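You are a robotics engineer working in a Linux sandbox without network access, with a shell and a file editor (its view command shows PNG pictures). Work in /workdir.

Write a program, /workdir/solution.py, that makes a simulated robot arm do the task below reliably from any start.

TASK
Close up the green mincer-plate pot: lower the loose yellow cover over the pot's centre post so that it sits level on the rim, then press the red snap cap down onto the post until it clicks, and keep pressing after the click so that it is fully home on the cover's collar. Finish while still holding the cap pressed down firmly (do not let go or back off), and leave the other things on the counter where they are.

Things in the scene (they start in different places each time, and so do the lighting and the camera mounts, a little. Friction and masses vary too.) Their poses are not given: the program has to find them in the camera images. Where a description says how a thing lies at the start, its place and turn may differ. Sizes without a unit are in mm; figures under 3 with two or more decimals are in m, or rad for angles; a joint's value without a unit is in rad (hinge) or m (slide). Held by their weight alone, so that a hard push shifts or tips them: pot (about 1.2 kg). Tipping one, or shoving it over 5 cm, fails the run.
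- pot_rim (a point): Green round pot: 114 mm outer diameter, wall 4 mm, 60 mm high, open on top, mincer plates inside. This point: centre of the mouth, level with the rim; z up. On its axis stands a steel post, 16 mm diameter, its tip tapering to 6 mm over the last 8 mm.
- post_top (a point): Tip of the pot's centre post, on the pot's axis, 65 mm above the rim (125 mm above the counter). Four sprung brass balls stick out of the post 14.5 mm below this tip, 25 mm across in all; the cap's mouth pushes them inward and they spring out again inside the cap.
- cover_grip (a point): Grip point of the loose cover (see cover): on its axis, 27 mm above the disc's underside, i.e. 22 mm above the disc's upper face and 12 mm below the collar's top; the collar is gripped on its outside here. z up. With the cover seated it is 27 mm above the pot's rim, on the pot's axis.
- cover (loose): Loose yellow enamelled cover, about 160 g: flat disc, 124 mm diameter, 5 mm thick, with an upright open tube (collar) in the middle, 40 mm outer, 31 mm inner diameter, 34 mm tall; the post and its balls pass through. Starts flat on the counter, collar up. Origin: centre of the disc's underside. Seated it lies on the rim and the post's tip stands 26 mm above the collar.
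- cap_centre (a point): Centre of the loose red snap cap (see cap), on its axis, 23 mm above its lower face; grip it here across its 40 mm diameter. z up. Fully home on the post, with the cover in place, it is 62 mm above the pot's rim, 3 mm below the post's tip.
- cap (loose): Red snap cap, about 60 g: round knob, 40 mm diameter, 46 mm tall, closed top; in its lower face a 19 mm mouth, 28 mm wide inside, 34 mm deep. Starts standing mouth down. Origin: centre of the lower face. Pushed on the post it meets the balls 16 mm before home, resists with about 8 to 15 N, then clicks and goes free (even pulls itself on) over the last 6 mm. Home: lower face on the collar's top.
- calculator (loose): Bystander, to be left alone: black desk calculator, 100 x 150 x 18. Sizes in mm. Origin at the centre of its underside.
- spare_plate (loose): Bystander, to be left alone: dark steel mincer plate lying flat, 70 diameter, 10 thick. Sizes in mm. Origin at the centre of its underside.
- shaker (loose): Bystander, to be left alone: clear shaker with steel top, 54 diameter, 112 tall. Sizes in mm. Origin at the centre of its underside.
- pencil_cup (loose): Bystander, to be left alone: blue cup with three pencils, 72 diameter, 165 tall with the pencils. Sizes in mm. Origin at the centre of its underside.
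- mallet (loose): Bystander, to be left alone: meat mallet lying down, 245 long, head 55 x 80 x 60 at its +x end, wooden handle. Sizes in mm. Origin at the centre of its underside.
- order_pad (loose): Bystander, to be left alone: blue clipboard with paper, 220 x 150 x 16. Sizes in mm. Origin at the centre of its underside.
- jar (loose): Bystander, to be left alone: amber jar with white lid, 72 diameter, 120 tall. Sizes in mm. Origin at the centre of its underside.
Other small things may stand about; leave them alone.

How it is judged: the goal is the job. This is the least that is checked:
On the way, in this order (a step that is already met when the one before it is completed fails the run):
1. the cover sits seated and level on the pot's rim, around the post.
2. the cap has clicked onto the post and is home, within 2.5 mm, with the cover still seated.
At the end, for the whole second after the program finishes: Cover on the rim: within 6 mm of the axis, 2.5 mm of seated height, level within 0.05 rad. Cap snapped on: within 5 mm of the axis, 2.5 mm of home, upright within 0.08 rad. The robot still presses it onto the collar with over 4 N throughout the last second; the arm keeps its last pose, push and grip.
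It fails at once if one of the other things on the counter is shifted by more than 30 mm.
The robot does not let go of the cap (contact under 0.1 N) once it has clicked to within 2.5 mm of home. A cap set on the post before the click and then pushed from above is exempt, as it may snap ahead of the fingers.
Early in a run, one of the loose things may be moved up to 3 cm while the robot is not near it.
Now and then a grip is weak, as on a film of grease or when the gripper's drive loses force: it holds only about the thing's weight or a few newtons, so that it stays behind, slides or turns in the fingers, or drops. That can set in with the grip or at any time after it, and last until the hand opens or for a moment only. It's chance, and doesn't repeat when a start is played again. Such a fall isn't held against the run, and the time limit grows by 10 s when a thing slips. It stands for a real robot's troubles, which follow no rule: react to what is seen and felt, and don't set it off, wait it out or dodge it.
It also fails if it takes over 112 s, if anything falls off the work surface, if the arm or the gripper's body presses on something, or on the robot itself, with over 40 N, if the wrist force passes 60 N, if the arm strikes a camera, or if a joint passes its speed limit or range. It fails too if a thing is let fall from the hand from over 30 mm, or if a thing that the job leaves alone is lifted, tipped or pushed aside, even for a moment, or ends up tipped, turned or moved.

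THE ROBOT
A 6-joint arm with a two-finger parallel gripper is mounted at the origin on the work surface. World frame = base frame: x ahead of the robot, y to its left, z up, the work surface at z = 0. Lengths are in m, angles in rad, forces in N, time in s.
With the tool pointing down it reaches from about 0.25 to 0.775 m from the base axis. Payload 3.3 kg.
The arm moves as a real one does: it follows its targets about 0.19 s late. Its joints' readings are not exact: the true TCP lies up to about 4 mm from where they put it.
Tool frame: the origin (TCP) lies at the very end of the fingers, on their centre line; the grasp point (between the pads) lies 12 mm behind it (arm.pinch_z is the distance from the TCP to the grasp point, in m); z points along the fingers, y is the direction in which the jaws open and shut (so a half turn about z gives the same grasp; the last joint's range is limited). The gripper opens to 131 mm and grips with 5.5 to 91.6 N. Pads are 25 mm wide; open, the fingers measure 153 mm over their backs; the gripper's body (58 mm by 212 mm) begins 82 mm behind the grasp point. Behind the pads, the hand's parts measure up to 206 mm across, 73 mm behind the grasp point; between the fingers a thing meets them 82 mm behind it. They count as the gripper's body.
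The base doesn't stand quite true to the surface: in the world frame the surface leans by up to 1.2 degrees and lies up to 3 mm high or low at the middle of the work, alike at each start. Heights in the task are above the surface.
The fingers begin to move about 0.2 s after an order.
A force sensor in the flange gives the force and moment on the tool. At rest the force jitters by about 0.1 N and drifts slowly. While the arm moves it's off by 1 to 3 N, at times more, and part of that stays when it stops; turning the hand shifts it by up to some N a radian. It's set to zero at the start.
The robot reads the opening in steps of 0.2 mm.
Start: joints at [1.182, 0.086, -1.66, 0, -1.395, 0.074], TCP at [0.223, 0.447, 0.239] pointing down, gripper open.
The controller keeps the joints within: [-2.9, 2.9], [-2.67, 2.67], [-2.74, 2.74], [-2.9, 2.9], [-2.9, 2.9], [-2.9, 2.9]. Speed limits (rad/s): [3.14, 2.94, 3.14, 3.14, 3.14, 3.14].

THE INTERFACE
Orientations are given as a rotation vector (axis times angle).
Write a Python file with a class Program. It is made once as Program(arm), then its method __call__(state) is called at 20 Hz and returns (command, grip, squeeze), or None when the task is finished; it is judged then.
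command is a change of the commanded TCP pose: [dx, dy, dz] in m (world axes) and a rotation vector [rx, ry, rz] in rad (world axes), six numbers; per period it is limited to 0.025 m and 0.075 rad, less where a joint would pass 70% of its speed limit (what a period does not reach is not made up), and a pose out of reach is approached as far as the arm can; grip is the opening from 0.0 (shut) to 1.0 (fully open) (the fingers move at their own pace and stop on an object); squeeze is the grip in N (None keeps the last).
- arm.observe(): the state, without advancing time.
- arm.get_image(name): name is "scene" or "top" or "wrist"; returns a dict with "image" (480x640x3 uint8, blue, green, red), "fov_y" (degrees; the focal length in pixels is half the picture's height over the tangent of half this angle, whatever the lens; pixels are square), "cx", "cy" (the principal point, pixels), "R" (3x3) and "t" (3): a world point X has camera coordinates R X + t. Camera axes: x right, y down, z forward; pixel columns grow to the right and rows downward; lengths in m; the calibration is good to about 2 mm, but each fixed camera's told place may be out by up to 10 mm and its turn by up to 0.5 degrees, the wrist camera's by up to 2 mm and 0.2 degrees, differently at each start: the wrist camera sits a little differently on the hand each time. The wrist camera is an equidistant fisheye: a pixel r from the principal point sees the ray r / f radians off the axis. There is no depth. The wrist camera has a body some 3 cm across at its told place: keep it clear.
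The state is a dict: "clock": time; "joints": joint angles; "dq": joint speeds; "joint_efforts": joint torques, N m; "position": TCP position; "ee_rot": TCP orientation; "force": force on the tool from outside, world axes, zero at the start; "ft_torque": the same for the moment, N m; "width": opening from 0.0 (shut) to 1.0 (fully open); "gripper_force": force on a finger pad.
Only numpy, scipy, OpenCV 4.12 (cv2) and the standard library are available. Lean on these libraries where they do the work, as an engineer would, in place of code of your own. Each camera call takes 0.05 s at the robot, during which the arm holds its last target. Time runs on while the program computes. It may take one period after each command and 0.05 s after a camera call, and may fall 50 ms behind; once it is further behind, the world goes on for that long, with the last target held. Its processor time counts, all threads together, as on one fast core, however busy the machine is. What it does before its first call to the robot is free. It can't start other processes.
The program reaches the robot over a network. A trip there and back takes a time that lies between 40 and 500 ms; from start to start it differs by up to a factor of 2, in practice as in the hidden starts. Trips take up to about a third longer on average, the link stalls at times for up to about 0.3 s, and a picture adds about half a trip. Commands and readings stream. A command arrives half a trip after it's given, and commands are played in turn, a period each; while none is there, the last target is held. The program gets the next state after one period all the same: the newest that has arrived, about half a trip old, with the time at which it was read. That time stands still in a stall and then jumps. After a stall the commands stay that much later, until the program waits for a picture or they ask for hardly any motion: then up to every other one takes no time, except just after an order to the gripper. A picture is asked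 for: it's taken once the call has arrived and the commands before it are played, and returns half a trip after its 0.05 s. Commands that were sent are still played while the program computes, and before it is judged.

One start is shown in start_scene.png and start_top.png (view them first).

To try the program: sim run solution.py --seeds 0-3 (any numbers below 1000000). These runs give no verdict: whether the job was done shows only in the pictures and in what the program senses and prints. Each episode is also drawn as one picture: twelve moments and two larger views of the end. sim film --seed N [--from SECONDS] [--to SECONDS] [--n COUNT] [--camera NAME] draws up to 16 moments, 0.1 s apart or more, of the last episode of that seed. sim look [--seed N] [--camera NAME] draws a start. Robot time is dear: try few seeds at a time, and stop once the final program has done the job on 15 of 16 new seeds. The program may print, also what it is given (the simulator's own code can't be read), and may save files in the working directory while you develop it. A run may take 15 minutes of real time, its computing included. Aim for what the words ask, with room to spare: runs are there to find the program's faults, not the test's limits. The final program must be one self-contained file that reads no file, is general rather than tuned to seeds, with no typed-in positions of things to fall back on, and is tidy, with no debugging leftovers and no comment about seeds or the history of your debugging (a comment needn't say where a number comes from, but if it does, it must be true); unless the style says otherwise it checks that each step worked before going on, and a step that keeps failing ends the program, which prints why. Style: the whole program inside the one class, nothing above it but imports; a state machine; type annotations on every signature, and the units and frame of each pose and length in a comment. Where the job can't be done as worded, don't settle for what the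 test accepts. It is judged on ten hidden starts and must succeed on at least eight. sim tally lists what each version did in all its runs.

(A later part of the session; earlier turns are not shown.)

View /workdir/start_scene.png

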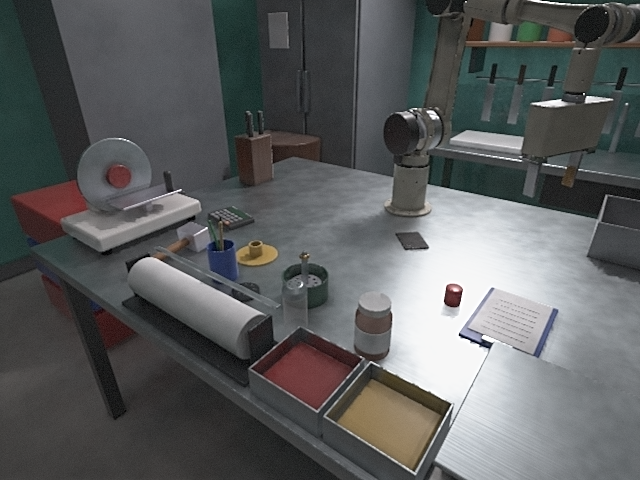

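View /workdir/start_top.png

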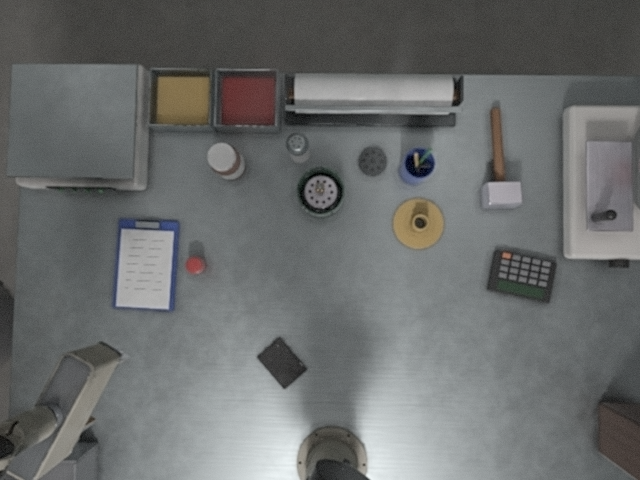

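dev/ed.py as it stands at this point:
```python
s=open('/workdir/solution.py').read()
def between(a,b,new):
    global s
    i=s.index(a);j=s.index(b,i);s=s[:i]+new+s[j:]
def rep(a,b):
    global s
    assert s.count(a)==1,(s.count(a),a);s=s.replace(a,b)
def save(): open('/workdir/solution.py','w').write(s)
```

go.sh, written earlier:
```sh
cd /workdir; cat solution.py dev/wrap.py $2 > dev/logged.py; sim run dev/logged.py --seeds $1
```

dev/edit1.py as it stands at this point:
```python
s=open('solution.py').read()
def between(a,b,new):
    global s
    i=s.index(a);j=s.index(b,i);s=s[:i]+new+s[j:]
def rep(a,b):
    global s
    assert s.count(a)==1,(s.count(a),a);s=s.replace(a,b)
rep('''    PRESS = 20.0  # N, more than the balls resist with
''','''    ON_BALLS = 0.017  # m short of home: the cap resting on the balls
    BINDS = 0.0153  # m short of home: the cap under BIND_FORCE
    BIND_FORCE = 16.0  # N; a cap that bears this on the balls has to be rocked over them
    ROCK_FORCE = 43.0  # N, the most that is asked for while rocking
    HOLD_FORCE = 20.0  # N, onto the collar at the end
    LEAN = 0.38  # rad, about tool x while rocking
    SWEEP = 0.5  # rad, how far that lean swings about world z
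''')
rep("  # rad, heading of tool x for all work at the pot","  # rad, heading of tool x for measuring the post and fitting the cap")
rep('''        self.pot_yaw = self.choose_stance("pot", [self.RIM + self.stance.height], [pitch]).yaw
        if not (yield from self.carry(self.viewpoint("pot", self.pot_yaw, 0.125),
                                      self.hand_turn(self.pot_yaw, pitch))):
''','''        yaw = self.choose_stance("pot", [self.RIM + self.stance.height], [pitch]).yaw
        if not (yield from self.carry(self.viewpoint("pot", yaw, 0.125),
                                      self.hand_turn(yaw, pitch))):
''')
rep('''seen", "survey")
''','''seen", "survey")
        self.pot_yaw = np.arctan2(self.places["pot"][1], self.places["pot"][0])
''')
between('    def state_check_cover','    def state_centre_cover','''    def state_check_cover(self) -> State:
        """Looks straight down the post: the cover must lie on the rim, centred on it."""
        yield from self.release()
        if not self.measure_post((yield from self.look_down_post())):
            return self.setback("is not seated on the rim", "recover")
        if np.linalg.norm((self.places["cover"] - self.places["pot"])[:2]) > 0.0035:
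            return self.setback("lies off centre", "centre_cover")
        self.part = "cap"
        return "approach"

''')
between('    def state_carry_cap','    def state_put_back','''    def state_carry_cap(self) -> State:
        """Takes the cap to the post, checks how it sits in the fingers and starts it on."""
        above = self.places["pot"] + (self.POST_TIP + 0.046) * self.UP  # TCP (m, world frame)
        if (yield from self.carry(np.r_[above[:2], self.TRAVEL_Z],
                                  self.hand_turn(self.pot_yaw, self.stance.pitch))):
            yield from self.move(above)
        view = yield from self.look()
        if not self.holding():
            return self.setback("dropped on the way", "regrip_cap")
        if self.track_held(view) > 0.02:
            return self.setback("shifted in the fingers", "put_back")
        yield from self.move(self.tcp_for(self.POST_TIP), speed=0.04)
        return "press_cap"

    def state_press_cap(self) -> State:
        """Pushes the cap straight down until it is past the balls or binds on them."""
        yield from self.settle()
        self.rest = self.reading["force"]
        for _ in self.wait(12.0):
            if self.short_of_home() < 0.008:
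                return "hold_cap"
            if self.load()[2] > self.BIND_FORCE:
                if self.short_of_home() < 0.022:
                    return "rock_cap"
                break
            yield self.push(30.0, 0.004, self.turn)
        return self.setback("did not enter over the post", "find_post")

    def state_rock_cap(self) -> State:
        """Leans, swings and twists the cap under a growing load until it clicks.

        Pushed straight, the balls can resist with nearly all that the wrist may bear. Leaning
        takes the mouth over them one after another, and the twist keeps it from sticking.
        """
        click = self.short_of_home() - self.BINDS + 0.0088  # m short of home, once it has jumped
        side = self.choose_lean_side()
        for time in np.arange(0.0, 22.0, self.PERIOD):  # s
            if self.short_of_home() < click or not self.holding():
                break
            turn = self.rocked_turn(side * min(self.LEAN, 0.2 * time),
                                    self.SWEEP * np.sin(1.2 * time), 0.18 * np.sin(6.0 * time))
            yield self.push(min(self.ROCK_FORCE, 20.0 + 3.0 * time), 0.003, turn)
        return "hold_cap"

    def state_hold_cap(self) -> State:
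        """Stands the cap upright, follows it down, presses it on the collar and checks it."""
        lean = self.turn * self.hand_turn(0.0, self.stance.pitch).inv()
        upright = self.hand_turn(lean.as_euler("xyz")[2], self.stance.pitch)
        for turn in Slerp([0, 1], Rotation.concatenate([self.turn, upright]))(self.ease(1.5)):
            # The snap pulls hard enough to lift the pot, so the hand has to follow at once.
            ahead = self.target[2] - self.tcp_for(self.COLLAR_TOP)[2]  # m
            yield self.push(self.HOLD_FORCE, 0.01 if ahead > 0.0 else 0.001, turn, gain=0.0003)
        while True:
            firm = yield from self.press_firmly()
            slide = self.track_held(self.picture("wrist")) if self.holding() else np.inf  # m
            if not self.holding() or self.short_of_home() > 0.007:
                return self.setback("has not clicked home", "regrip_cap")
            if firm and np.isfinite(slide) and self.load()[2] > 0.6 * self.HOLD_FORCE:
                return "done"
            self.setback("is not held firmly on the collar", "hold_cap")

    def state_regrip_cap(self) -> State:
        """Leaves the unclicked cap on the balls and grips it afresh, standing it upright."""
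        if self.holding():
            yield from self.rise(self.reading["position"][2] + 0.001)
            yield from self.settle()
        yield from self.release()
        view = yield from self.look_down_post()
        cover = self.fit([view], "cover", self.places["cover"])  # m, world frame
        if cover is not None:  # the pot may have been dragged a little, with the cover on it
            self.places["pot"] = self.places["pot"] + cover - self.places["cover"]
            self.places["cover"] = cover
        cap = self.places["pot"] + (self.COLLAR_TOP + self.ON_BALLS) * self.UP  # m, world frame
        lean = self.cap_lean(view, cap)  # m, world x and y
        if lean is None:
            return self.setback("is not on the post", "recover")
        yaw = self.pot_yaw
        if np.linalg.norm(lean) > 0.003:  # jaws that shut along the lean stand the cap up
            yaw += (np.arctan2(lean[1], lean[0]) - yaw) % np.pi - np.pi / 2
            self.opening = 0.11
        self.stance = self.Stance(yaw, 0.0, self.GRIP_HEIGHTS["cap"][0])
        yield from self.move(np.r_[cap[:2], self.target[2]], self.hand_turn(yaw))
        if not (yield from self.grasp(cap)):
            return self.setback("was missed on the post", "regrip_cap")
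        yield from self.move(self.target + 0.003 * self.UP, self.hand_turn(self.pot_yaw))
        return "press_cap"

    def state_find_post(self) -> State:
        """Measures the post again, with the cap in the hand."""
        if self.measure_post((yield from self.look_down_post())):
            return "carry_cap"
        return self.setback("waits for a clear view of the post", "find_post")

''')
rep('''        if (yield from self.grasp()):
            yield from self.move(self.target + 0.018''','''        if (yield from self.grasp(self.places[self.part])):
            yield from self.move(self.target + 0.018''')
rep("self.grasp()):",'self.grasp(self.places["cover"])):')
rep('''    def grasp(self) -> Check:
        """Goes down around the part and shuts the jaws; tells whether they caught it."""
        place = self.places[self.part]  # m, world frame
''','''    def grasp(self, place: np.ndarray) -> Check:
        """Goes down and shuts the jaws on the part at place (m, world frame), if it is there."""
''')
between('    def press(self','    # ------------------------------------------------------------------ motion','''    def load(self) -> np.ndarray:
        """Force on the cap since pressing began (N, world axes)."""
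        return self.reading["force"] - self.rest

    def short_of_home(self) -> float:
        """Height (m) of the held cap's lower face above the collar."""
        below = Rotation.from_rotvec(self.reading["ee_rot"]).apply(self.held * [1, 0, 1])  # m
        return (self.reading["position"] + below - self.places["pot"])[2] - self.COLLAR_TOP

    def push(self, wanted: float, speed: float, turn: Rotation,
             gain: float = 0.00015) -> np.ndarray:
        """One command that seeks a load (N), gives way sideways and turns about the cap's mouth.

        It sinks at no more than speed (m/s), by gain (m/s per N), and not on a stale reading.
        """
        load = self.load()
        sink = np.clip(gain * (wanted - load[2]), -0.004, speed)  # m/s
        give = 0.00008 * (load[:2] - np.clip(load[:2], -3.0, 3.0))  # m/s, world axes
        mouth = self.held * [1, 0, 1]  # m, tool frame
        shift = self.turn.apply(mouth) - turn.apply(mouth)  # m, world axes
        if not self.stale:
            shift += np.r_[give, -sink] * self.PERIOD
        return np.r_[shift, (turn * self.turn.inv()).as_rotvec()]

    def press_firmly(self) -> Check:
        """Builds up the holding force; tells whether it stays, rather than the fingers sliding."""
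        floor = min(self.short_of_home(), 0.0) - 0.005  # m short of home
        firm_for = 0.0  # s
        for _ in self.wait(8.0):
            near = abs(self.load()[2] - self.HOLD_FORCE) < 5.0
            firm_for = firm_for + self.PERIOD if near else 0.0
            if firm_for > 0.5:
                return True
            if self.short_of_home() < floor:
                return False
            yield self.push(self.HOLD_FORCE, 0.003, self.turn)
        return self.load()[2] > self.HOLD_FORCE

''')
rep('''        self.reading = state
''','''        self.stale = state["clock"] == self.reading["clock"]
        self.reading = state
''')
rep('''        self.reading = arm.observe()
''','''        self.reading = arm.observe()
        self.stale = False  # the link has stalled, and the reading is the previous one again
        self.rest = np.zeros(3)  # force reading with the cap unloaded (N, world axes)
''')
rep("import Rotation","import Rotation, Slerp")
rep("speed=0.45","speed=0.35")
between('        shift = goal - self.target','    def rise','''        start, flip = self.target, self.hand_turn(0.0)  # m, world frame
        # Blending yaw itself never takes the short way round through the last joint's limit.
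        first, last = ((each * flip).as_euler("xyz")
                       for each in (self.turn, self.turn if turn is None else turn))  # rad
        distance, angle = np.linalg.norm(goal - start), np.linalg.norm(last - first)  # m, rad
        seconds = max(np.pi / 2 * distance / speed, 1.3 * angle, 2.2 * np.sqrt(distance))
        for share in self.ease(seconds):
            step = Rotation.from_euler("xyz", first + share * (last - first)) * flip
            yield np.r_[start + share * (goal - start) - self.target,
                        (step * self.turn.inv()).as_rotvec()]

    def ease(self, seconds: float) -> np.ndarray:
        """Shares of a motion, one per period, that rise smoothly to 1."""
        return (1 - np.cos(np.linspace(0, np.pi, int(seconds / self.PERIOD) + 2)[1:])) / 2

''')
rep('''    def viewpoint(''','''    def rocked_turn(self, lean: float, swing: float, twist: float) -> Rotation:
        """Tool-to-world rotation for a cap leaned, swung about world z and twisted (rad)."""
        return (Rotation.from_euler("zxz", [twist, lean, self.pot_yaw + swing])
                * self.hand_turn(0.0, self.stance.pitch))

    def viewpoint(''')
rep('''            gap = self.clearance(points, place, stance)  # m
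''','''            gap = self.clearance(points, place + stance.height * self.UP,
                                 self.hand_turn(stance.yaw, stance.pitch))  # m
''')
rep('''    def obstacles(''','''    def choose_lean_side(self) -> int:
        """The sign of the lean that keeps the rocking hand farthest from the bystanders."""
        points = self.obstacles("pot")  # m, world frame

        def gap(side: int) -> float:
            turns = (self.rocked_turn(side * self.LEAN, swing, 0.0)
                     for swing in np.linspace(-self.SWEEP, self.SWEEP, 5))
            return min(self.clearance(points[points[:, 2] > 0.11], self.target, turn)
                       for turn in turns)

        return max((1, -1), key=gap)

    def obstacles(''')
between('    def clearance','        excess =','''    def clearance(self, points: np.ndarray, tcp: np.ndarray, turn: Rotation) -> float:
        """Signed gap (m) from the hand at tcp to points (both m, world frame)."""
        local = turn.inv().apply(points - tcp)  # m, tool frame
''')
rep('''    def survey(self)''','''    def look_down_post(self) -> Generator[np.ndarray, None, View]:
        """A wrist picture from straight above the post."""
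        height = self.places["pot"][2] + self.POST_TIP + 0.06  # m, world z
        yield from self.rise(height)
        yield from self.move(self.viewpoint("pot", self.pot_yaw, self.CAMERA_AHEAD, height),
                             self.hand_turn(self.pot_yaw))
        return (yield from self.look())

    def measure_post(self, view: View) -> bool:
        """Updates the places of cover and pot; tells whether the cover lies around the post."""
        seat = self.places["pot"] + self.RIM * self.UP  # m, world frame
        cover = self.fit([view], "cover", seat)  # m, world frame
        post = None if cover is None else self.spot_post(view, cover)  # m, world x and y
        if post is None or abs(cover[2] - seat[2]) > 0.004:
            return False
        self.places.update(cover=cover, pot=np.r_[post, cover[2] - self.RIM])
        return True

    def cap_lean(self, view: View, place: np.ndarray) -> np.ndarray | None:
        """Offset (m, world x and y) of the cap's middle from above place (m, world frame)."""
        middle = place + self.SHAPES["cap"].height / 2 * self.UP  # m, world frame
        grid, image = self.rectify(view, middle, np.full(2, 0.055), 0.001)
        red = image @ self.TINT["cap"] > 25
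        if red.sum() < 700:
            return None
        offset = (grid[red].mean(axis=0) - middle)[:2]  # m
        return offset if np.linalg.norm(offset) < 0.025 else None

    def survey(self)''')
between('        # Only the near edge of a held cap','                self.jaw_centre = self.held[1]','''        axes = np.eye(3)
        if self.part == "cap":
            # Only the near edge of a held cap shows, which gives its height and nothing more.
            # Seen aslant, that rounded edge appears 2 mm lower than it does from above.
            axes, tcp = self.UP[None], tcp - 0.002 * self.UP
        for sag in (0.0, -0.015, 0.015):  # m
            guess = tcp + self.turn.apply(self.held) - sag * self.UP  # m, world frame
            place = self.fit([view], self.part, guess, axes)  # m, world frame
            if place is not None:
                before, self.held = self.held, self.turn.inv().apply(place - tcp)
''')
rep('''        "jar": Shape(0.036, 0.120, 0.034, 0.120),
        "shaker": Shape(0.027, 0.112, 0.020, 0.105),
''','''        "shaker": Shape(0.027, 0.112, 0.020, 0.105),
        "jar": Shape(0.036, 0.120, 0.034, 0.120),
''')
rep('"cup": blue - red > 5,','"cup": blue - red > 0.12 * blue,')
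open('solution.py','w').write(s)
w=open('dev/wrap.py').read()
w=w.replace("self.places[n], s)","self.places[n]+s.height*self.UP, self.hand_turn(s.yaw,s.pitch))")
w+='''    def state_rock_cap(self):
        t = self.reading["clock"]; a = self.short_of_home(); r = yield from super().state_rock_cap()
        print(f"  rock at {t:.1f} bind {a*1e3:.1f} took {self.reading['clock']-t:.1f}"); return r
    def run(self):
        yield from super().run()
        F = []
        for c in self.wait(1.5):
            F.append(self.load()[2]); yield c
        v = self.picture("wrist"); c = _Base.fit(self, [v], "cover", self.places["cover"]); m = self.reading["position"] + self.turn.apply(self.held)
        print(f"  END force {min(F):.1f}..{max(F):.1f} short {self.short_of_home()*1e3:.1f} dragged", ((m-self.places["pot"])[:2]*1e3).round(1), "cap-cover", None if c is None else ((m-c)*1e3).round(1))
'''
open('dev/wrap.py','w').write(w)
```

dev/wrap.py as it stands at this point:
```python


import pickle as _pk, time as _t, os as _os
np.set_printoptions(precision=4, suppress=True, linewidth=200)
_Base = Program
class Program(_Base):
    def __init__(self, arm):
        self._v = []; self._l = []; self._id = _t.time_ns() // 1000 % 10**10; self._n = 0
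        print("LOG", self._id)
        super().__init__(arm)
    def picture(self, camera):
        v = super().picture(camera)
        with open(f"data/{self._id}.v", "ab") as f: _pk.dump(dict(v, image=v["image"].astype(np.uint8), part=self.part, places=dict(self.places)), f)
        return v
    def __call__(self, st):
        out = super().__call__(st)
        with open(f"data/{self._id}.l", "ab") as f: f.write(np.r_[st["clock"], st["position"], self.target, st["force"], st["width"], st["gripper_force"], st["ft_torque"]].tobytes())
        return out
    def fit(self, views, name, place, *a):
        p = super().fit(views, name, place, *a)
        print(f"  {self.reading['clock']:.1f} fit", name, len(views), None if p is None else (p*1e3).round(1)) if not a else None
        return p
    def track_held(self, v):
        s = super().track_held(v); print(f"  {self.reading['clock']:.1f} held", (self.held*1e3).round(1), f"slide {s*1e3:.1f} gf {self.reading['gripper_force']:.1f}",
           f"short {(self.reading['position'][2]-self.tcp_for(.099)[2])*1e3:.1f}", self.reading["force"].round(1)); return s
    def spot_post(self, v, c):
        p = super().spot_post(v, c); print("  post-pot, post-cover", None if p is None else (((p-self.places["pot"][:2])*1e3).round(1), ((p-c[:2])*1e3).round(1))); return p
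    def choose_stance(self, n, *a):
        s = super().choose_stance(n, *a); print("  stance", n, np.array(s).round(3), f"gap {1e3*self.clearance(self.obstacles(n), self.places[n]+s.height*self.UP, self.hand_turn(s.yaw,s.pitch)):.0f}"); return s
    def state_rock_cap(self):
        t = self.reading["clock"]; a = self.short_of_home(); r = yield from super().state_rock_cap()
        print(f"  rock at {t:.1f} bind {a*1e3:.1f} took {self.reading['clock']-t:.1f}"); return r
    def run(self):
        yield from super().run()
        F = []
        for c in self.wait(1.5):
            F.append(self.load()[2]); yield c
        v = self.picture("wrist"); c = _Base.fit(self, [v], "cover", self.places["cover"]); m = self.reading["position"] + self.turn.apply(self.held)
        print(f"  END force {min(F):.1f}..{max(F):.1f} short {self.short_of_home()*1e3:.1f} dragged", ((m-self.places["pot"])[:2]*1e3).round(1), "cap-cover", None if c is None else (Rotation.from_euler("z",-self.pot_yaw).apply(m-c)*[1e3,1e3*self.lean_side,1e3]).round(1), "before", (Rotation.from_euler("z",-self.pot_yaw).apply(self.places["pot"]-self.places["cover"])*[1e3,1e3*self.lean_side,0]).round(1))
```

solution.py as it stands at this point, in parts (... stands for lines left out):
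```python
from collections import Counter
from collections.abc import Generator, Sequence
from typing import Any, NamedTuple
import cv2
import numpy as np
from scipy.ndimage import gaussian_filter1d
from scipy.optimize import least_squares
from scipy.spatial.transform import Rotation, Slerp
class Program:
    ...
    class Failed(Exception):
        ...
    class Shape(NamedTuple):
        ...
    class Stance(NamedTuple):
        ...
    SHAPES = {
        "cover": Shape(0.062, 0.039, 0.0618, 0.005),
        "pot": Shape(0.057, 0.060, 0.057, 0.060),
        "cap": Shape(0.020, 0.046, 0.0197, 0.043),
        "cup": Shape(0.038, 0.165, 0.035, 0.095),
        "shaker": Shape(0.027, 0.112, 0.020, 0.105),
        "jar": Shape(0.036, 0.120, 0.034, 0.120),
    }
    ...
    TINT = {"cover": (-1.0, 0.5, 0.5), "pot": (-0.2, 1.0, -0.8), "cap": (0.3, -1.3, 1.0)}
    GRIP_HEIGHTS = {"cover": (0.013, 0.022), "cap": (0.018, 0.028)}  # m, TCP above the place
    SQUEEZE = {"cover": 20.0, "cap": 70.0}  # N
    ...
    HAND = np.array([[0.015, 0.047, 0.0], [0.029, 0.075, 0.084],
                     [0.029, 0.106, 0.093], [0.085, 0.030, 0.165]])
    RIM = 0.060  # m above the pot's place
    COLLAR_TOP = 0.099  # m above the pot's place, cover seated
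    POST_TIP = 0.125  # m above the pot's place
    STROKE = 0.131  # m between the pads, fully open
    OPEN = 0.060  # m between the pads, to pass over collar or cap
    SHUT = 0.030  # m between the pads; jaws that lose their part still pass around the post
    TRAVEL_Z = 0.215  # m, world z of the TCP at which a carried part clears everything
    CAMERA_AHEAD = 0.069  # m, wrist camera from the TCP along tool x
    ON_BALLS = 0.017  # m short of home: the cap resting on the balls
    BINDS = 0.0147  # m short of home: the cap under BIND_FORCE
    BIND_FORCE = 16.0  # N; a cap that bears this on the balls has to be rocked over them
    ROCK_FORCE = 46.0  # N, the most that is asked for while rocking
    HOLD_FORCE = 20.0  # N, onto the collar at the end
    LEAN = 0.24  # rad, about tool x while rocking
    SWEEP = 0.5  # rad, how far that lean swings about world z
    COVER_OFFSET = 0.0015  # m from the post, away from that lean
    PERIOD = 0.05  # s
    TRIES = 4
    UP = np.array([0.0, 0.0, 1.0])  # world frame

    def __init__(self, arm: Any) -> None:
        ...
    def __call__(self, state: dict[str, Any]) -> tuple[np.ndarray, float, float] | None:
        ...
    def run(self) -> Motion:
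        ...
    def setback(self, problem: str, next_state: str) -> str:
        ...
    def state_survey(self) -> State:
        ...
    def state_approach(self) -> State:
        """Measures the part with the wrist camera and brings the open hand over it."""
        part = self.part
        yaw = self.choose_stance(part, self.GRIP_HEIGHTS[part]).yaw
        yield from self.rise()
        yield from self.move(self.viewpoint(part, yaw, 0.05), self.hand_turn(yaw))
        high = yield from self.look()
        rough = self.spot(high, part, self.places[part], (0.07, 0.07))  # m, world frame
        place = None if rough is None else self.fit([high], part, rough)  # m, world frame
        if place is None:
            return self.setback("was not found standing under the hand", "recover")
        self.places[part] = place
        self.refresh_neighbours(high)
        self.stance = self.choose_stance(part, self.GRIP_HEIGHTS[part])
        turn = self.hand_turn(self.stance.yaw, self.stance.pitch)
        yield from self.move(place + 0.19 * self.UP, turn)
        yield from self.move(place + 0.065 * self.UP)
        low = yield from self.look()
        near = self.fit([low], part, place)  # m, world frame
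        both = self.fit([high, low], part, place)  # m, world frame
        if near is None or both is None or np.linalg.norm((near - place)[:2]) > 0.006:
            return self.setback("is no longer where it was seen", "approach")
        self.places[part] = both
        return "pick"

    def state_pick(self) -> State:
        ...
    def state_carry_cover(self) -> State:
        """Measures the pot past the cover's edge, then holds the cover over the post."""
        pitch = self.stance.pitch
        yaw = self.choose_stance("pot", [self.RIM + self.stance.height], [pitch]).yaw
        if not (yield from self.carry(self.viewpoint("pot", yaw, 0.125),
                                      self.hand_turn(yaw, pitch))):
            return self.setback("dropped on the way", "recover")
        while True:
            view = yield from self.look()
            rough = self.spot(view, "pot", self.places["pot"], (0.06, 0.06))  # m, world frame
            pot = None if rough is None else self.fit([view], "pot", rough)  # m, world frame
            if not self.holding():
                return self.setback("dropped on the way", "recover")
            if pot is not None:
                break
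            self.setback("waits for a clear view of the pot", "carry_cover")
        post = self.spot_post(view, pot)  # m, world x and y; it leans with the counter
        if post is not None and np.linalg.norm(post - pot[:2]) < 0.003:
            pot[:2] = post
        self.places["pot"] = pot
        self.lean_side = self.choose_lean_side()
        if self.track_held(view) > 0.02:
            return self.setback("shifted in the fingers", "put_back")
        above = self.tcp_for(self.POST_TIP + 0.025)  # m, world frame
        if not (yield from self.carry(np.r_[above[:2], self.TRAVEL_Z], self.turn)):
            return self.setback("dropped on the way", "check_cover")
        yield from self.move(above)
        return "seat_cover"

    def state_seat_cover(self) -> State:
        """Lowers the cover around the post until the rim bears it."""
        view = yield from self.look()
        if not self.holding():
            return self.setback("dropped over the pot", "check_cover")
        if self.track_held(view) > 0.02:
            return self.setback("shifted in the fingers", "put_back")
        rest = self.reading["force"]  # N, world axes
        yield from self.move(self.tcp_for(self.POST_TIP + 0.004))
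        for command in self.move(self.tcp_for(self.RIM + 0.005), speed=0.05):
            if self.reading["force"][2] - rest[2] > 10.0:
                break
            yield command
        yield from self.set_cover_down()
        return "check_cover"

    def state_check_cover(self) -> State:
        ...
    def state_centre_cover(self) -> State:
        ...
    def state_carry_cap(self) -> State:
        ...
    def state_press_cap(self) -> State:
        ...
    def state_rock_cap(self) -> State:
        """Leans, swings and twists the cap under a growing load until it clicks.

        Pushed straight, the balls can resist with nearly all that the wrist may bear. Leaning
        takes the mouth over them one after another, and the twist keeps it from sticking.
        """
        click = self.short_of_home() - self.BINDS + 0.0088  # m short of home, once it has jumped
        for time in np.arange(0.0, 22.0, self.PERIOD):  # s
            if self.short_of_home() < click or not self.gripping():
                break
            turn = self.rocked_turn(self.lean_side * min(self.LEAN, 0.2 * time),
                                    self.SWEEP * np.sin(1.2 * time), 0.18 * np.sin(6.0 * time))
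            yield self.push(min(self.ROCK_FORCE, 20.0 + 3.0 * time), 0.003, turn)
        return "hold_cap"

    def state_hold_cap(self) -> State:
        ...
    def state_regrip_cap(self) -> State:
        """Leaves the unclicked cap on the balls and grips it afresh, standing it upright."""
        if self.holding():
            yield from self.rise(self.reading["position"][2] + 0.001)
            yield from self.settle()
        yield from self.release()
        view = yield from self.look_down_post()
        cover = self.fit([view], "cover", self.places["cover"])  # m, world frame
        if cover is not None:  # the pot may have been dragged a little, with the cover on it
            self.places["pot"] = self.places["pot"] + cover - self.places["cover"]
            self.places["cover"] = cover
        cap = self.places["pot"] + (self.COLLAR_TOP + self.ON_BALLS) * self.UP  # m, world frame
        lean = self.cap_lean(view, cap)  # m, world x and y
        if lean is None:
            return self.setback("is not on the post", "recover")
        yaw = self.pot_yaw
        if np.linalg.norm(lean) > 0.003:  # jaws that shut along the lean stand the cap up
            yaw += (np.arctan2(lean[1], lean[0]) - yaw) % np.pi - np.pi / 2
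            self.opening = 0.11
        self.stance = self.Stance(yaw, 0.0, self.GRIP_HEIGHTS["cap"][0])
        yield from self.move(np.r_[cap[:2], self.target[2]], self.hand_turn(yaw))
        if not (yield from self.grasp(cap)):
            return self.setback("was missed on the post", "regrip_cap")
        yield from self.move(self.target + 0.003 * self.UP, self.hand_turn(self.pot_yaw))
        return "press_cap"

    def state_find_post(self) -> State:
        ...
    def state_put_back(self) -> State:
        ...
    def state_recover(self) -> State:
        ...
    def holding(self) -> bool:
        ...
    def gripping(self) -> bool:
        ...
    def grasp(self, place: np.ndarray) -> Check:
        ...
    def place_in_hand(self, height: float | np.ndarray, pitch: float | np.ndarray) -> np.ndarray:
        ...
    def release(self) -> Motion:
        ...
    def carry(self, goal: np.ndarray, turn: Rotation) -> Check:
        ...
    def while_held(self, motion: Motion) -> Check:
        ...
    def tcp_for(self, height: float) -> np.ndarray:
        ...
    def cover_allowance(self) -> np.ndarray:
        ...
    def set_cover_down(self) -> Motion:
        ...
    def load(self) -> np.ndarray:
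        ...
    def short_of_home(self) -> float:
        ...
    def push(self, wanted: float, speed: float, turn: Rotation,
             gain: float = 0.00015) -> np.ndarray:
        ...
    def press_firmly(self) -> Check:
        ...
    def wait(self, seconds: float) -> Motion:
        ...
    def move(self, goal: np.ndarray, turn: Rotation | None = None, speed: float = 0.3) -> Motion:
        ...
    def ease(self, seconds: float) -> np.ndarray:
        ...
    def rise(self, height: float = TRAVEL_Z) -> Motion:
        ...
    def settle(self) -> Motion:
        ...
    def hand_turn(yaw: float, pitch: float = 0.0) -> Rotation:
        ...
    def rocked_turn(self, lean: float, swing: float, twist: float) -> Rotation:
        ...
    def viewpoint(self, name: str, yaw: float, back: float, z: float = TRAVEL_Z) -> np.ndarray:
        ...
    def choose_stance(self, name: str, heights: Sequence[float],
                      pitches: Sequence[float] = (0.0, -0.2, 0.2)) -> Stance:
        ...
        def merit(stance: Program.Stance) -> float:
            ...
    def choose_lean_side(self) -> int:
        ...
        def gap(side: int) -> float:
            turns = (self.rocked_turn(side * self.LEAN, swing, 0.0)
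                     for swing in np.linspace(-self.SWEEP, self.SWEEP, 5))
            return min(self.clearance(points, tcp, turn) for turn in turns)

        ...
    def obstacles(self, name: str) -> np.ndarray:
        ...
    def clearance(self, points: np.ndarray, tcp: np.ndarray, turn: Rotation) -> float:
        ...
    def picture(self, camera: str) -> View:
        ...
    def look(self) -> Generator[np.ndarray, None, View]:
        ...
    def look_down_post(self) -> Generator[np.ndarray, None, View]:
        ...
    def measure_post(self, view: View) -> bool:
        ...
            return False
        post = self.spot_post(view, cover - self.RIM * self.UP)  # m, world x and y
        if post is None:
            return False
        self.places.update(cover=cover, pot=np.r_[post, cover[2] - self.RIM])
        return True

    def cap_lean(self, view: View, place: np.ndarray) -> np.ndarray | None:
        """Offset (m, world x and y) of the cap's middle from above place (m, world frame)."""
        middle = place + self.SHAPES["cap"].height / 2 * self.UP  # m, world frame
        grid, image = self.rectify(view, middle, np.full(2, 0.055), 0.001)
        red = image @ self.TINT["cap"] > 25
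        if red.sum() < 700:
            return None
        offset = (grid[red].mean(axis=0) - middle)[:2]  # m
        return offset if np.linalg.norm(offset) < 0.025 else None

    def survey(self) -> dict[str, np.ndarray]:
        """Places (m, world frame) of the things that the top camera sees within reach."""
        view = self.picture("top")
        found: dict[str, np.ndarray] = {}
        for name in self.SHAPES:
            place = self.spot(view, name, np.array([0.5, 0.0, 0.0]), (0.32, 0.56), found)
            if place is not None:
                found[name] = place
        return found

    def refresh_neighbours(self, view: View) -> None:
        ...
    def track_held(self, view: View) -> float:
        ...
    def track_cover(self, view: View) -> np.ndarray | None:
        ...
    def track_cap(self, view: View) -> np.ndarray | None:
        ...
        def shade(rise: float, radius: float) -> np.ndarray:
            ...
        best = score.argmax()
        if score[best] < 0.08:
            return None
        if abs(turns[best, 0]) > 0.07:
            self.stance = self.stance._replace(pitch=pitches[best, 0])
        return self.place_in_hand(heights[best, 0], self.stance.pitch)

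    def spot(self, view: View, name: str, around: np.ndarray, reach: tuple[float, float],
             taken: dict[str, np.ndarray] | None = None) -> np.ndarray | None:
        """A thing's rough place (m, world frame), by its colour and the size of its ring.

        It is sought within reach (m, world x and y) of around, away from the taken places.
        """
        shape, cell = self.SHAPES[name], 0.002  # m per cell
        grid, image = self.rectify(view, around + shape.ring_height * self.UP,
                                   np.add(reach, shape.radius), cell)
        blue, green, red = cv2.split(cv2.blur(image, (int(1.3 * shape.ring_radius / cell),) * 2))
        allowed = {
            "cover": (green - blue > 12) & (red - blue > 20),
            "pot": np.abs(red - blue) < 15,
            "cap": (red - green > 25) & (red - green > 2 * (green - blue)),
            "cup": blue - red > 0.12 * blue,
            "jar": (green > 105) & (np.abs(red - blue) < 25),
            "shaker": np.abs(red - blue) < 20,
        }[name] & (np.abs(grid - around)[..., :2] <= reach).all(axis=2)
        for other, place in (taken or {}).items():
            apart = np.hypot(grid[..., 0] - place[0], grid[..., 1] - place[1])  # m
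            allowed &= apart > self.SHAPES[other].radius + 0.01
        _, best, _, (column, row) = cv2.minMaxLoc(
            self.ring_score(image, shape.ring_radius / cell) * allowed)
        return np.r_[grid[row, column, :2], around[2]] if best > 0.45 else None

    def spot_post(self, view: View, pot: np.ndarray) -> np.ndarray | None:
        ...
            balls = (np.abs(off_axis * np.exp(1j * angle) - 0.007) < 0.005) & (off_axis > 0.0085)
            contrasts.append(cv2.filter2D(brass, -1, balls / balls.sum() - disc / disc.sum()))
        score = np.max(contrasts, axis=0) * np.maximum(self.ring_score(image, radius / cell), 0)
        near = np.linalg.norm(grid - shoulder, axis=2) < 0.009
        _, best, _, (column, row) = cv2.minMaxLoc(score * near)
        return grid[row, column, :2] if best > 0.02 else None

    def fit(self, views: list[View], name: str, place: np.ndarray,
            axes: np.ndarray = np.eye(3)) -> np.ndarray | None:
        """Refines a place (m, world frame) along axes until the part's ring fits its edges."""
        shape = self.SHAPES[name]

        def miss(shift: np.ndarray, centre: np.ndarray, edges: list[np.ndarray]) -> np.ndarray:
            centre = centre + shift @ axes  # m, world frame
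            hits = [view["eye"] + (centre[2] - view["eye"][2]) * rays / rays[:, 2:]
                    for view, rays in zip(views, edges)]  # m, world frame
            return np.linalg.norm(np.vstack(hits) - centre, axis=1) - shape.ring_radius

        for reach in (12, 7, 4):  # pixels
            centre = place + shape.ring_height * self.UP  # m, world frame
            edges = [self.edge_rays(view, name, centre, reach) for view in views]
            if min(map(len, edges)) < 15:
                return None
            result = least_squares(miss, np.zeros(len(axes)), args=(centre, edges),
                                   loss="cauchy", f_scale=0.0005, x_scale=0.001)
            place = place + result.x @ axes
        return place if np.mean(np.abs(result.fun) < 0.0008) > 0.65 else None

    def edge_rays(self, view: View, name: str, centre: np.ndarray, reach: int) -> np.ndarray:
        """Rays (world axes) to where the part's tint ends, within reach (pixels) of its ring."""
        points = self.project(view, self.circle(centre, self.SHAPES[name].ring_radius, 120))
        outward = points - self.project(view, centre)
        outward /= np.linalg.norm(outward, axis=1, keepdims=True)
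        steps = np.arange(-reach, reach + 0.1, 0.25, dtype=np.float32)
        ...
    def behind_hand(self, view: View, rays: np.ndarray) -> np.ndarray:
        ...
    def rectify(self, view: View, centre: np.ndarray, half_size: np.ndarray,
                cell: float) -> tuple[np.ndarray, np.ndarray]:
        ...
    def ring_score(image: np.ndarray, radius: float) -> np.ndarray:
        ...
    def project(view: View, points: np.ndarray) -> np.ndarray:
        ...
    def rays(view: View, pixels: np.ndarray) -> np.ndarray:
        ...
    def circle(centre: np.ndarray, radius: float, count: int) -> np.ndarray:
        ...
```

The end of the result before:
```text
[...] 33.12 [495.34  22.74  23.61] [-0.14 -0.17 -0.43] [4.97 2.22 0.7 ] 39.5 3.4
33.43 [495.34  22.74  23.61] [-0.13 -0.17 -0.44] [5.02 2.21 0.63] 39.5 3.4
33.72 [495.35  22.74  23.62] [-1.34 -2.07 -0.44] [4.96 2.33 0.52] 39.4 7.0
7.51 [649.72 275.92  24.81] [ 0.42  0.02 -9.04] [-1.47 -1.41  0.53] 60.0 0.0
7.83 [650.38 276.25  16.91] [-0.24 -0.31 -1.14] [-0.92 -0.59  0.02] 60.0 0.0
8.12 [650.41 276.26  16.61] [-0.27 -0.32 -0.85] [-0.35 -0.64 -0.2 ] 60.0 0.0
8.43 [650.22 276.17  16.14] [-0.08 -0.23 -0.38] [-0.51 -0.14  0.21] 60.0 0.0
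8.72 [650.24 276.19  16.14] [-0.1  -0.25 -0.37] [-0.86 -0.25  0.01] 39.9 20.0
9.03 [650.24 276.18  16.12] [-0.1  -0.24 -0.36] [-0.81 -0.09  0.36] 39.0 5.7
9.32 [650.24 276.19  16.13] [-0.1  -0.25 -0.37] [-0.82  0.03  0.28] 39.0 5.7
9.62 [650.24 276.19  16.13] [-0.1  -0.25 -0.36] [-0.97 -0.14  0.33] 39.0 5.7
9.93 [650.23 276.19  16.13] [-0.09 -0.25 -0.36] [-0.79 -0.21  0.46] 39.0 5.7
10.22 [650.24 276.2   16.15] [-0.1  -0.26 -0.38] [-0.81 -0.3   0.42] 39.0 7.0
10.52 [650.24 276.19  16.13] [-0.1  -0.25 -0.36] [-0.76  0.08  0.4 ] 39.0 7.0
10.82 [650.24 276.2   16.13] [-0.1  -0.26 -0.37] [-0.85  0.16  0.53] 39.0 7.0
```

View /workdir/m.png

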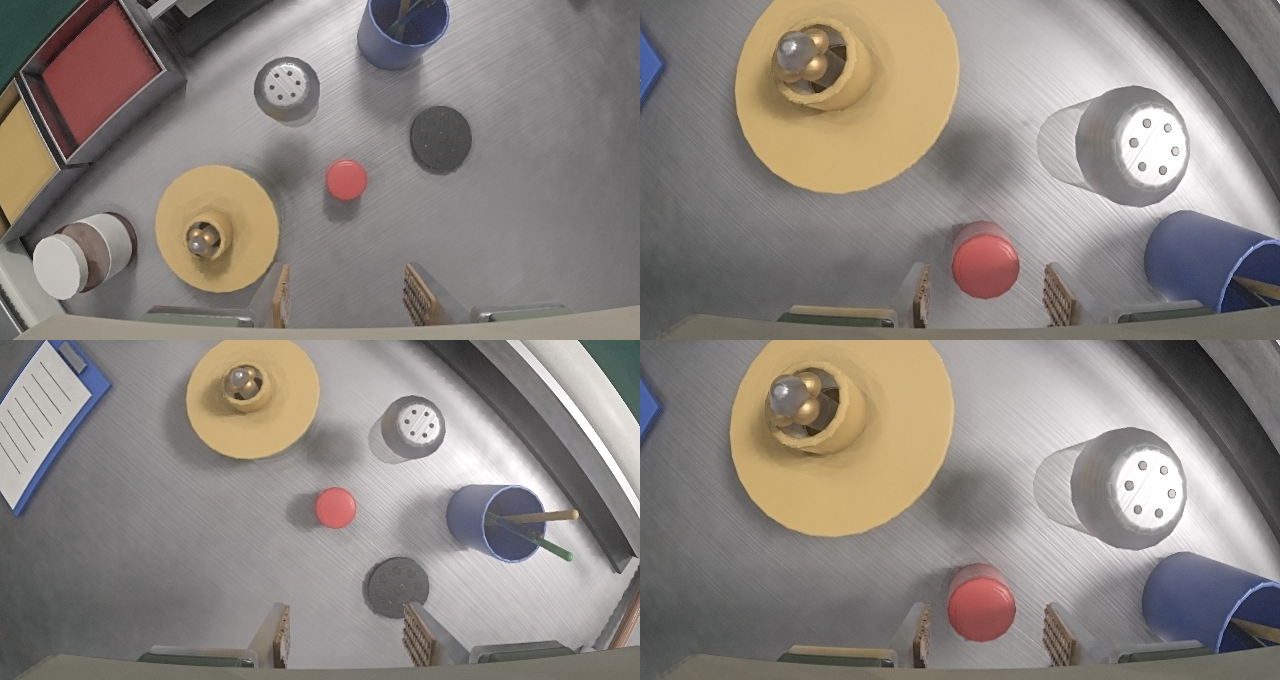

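```bash
cd /workdir; cat > dev/edit4.py <<'E'
from ed import *
between('        low = yield from self.look()','        return "pick"','''        near = self.fit((yield from self.look()), part, place)  # m, world frame
        if near is None or np.linalg.norm((near - place)[:2]) > 0.007:
            return self.setback("is no longer where it was seen", "approach")
        self.places[part] = near
''')
import ed
ed.s=ed.s.replace("self.fit([view],","self.fit(view,").replace("self.fit([high],","self.fit(view,").replace("high = yield","view = yield").replace("self.spot(high,","self.spot(view,").replace("neighbours(high)","neighbours(view)")
rep("views: list[View], name","view: View, name")
between('        def miss(','                                   loss=','''        def miss(shift: np.ndarray, centre: np.ndarray, rays: np.ndarray) -> np.ndarray:
            centre = centre + shift  # m, world frame
            hits = view["eye"] + (centre[2] - view["eye"][2]) * rays / rays[:, 2:]  # m, world frame
            return np.linalg.norm(hits - centre, axis=1) - shape.ring_radius

        for reach in (12, 7, 4):  # pixels
            centre = place + shape.ring_height * self.UP  # m, world frame
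            rays = self.edge_rays(view, name, centre, reach)
            if len(rays) < 30:
                return None
            result = least_squares(miss, np.zeros(3), args=(centre, rays),
''')
rep("result.x @ axes","result.x")
rep('''place: np.ndarray,
            axes: np.ndarray = np.eye(3)) -> np.ndarray | None:
        """Refines a place (m, world frame) along axes until''','''place: np.ndarray) -> np.ndarray | None:
        """Refines a place (m, world frame) until''')
rep('''    LEAN = 0.24  # rad, about tool x while rocking
''','''    LEAN = 0.25  # rad about tool x; more takes less force, but wedges the cover aside
    MOST_LEAN = 0.37  # rad, for a cap that will not click otherwise
''')
rep("range(0.0, 22.0,","range(0.0, 26.0,")
between("            turn = self.rocked_turn(self.lean_side","            yield self.push(min(","""            lean = np.interp(time, [0.0, 1.3, 14.0, 22.0],
                             [0.0, self.LEAN, self.LEAN, self.MOST_LEAN])  # rad
            turn = self.rocked_turn(self.lean_side * lean, self.SWEEP * np.sin(1.2 * time),
                                    0.18 * np.sin(6.0 * time))
""")
rep("rocked_turn(side * self.LEAN","rocked_turn(side * self.MOST_LEAN")
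save()
w=open('dev/wrap.py').read().replace("len(views), ","").replace("self, [v],","self, v,");open('dev/wrap.py','w').write(w)
E
python3 dev/edit4.py
cat > dev/fault.py <<'E'
_Log = Program
class Program(_Log):
    weak = False; mask = False; fired = None; drop = 0
    def once(self, k):
        self.fired = self.fired or set()
        if k in MODES and k not in self.fired: self.fired.add(k); print("FAULT", k, self.reading["clock"]); return True
    def __call__(self, st):
        if self.weak and self.mask: st = dict(st, gripper_force=self.squeeze)
        out = super().__call__(st)
        if out is None: return None
        c, g, s = out
        if self.opening != self.SHUT: self.weak = False
        elif self.holding():
            at = np.linalg.norm((st["position"] - self.places["pot"])[:2]) < .02; h = self.short_of_home()
            if self.part == "cap" and at:
                if self.load()[2] > 33 and self.once("weakrock"): self.weak = True
                if h < .03 and self.once("grease"): self.weak = self.mask = True
                if self.load()[2] > 33 and self.once("greaserock"): self.weak = self.mask = True
                if h < .040 and self.once("dropcap"): self.drop = 6
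            if self.part == "cover" and at and h < -.005 and self.once("dropcover"): self.drop = 6
        if self.drop: self.drop -= 1; g = .05 / .131
        return c, g, 5.5 if self.weak else s
E
for m in '17 "weakrock","dropcover"' '18 "grease",' '19 "greaserock",'; do set -- $m; (cat dev/fault.py; echo "MODES=($2)") > dev/f.py; bash dev/go.sh $1 dev/f.py | grep -v -e 'gf 20' -e stance -e post-pot; done
```

```text
seed 17: stopped at 112.01 s: out of time (112.01 s, 0.37 s of it while the program computed)
  peaks (forces smoothed over 0.04 s; joint_speed as a share of its limit): {'wrist_N': 48.04, 'joint_speed': 0.43}
  printed:
    LOG 9229278491
      5.3 fit cover [ 558.5 -216.8   -1.1]
      7.9 fit cover [ 559.2 -216.2    0. ]
      11.5 fit cover [ 559.3 -216.8   17.6]
      15.2 fit pot [474.6 -73.1  -0.8]
      15.2 fit cover [326.1 -57.9 201.7]
      17.9 fit cover [475.6 -74.2 149.6]
    FAULT dropcover 19.7417
      27.9 fit cover [475.5 -75.6  59.5]
      30.9 fit cap [565.6 182.6   3.1]
      33.3 fit cap [566.2 183.8   4.3]
      36.7 held [ 0.   0.9 18. ] slide 0.0 gf 70.0 short -76.3 [ 1.7 -0.3 -0.2]
      40.6 held [ 0.   0.9 17. ] slide 1.0 gf 70.0 short 55.1 [ 3.  -1.2  0.7]
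    FAULT weakrock 45.8583
      rock at 45.2 bind 17.9 took 0.9
      56.0 held [-1.7  0.9  5.9] slide 11.2 gf 5.5 short 16.5 [ 3.5  1.1 13.7]
    56.0 s: the cap has not clicked home.
      62.9 fit cover [475.5 -75.6  59.6]
      rock at 71.3 bind 15.4 took 10.1
      84.5 held [0.  0.9 8. ] slide 10.0 gf 69.9 short 10.7 [ 0.1  4.2 20.2]
    84.5 s: the cap has not clicked home.
      88.6 fit cover [474.  -74.8  59.6]
seed 17 drawn, picture: /workdir/pics/film_38_17.png
1 run
seed 18: ran (74.16 s, 0.33 s of it while the program computed)
  peaks (forces smoothed over 0.04 s; joint_speed as a share of its limit): {'wrist_N': 14.92, 'joint_speed': 0.27}
  printed:
    LOG 9359653706
      5.4 fit cover [ 476.4 -263.    -1.6]
      7.9 fit cover [ 477.3 -262.7   -0.4]
      11.3 fit cover [ 476.8 -263.9   17.2]
      14.8 fit pot [467.2 -21.9  -0.3]
      14.8 fit cover [352.5 -12.6 201.8]
      17.1 fit cover [467.7 -21.9 150.1]
      24.9 fit cover [467.8 -24.3  59.7]
      28.2 fit cap [639.9 267.8   0.7]
      30.8 fit cap [640.7 268.8   3.1]
      34.3 held [-0.7  1.4 -8.1] slide 26.0 gf 16.6 short -51.3 [3.7 0.4 0.2]
    34.3 s: the cap was not gripped securely.
      43.2 fit cap [638.9 267.3   1.3]
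      45.7 fit cap [639.7 268.1   3.1]
      48.9 held [-0.7  1.4 -8.1] slide 26.0 gf 70.0 short -51.8 [ 3.9  0.8 -0.6]
    48.9 s: the cap was not gripped securely.
      54.1 fit cap [636.9 265.4   1.7]
      56.6 fit cap [637.8 266.    3.1]
      59.9 held [-0.7  1.4 -8.1] slide 26.0 gf 70.0 short -51.6 [ 3.5  0.4 -0.7]
    59.9 s: the cap was not gripped securely.
      65.1 fit cap [635.  263.1   0.9]
      67.6 fit cap [635.8 264.    3.3]
      71.0 held [-0.7  1.4 -8.1] slide 26.0 gf 70.0 short -51.5 [ 3.2  0.9 -0.9]
    Stopped in pick: the cap was not gripped securely, 4 times.
      END force -1.3..-0.9 short -51.4 dragged [168.4 286.1] cap-cover None before [-0.5 -2.4 -0. ]
seed 18 drawn, picture: /workdir/pics/film_39_18.png
1 run
seed 19: ran (95.65 s, 0.37 s of it while the program computed)
  peaks (forces smoothed over 0.04 s; joint_speed as a share of its limit): {'wrist_N': 45.2, 'joint_speed': 0.42}
  printed:
    LOG 9425143431
      5.1 fit cover [ 479.4 -194.6   -3.5]
      7.5 fit cover [ 480.  -194.1   -1.8]
      11.0 fit cover [ 480.1 -194.1   16.2]
      14.8 fit pot [385.9 141.7   0.7]
      14.8 fit cover [307.2 104.5 201.9]
      17.3 fit cover [385.6 142.9 151. ]
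      25.5 fit cover [386.6 140.6  59.2]
      28.0 fit cap [411.4 -70.3  -2.4]
      30.4 fit cap [412.3 -69.5   0.4]
    33.5 s: the cap was not gripped securely.
      37.4 fit cap [411.4 -70.4  -3. ]
      39.9 fit cap [412.3 -69.6   0.2]
      43.3 held [ 0.   0.1 16. ] slide 2.0 gf 70.0 short -77.6 [ 0.5 -0.9 -1.4]
      47.0 held [ 0.   0.1 16. ] slide 0.0 gf 70.0 short 56.4 [ 0.9  0.2 -1.4]
    FAULT greaserock 52.0167
      rock at 51.2 bind 19.4 took 2.3
      63.4 held [-0.3  0.1 -8. ] slide 24.0 gf 5.5 short 23.5 [-1.5  3.4 11.1]
    63.4 s: the cap has not clicked home.
      70.3 fit cover [386.  140.9  59.2]
      rock at 79.4 bind 15.2 took 10.0
      92.5 held [ 0.   0.1 20. ] slide 2.0 gf 69.9 short -1.0 [-5.   1.8 18.9]
    Done: the cover is seated and the cap is held pressed home.
      END force 20.2..20.5 short -1.0 dragged [-0.3  0.4] cap-cover [-1.1  0.2 37.4] before [-0.4 -1.4 -0. ]
seed 19 drawn, picture: /workdir/pics/film_40_19.png
1 run
```

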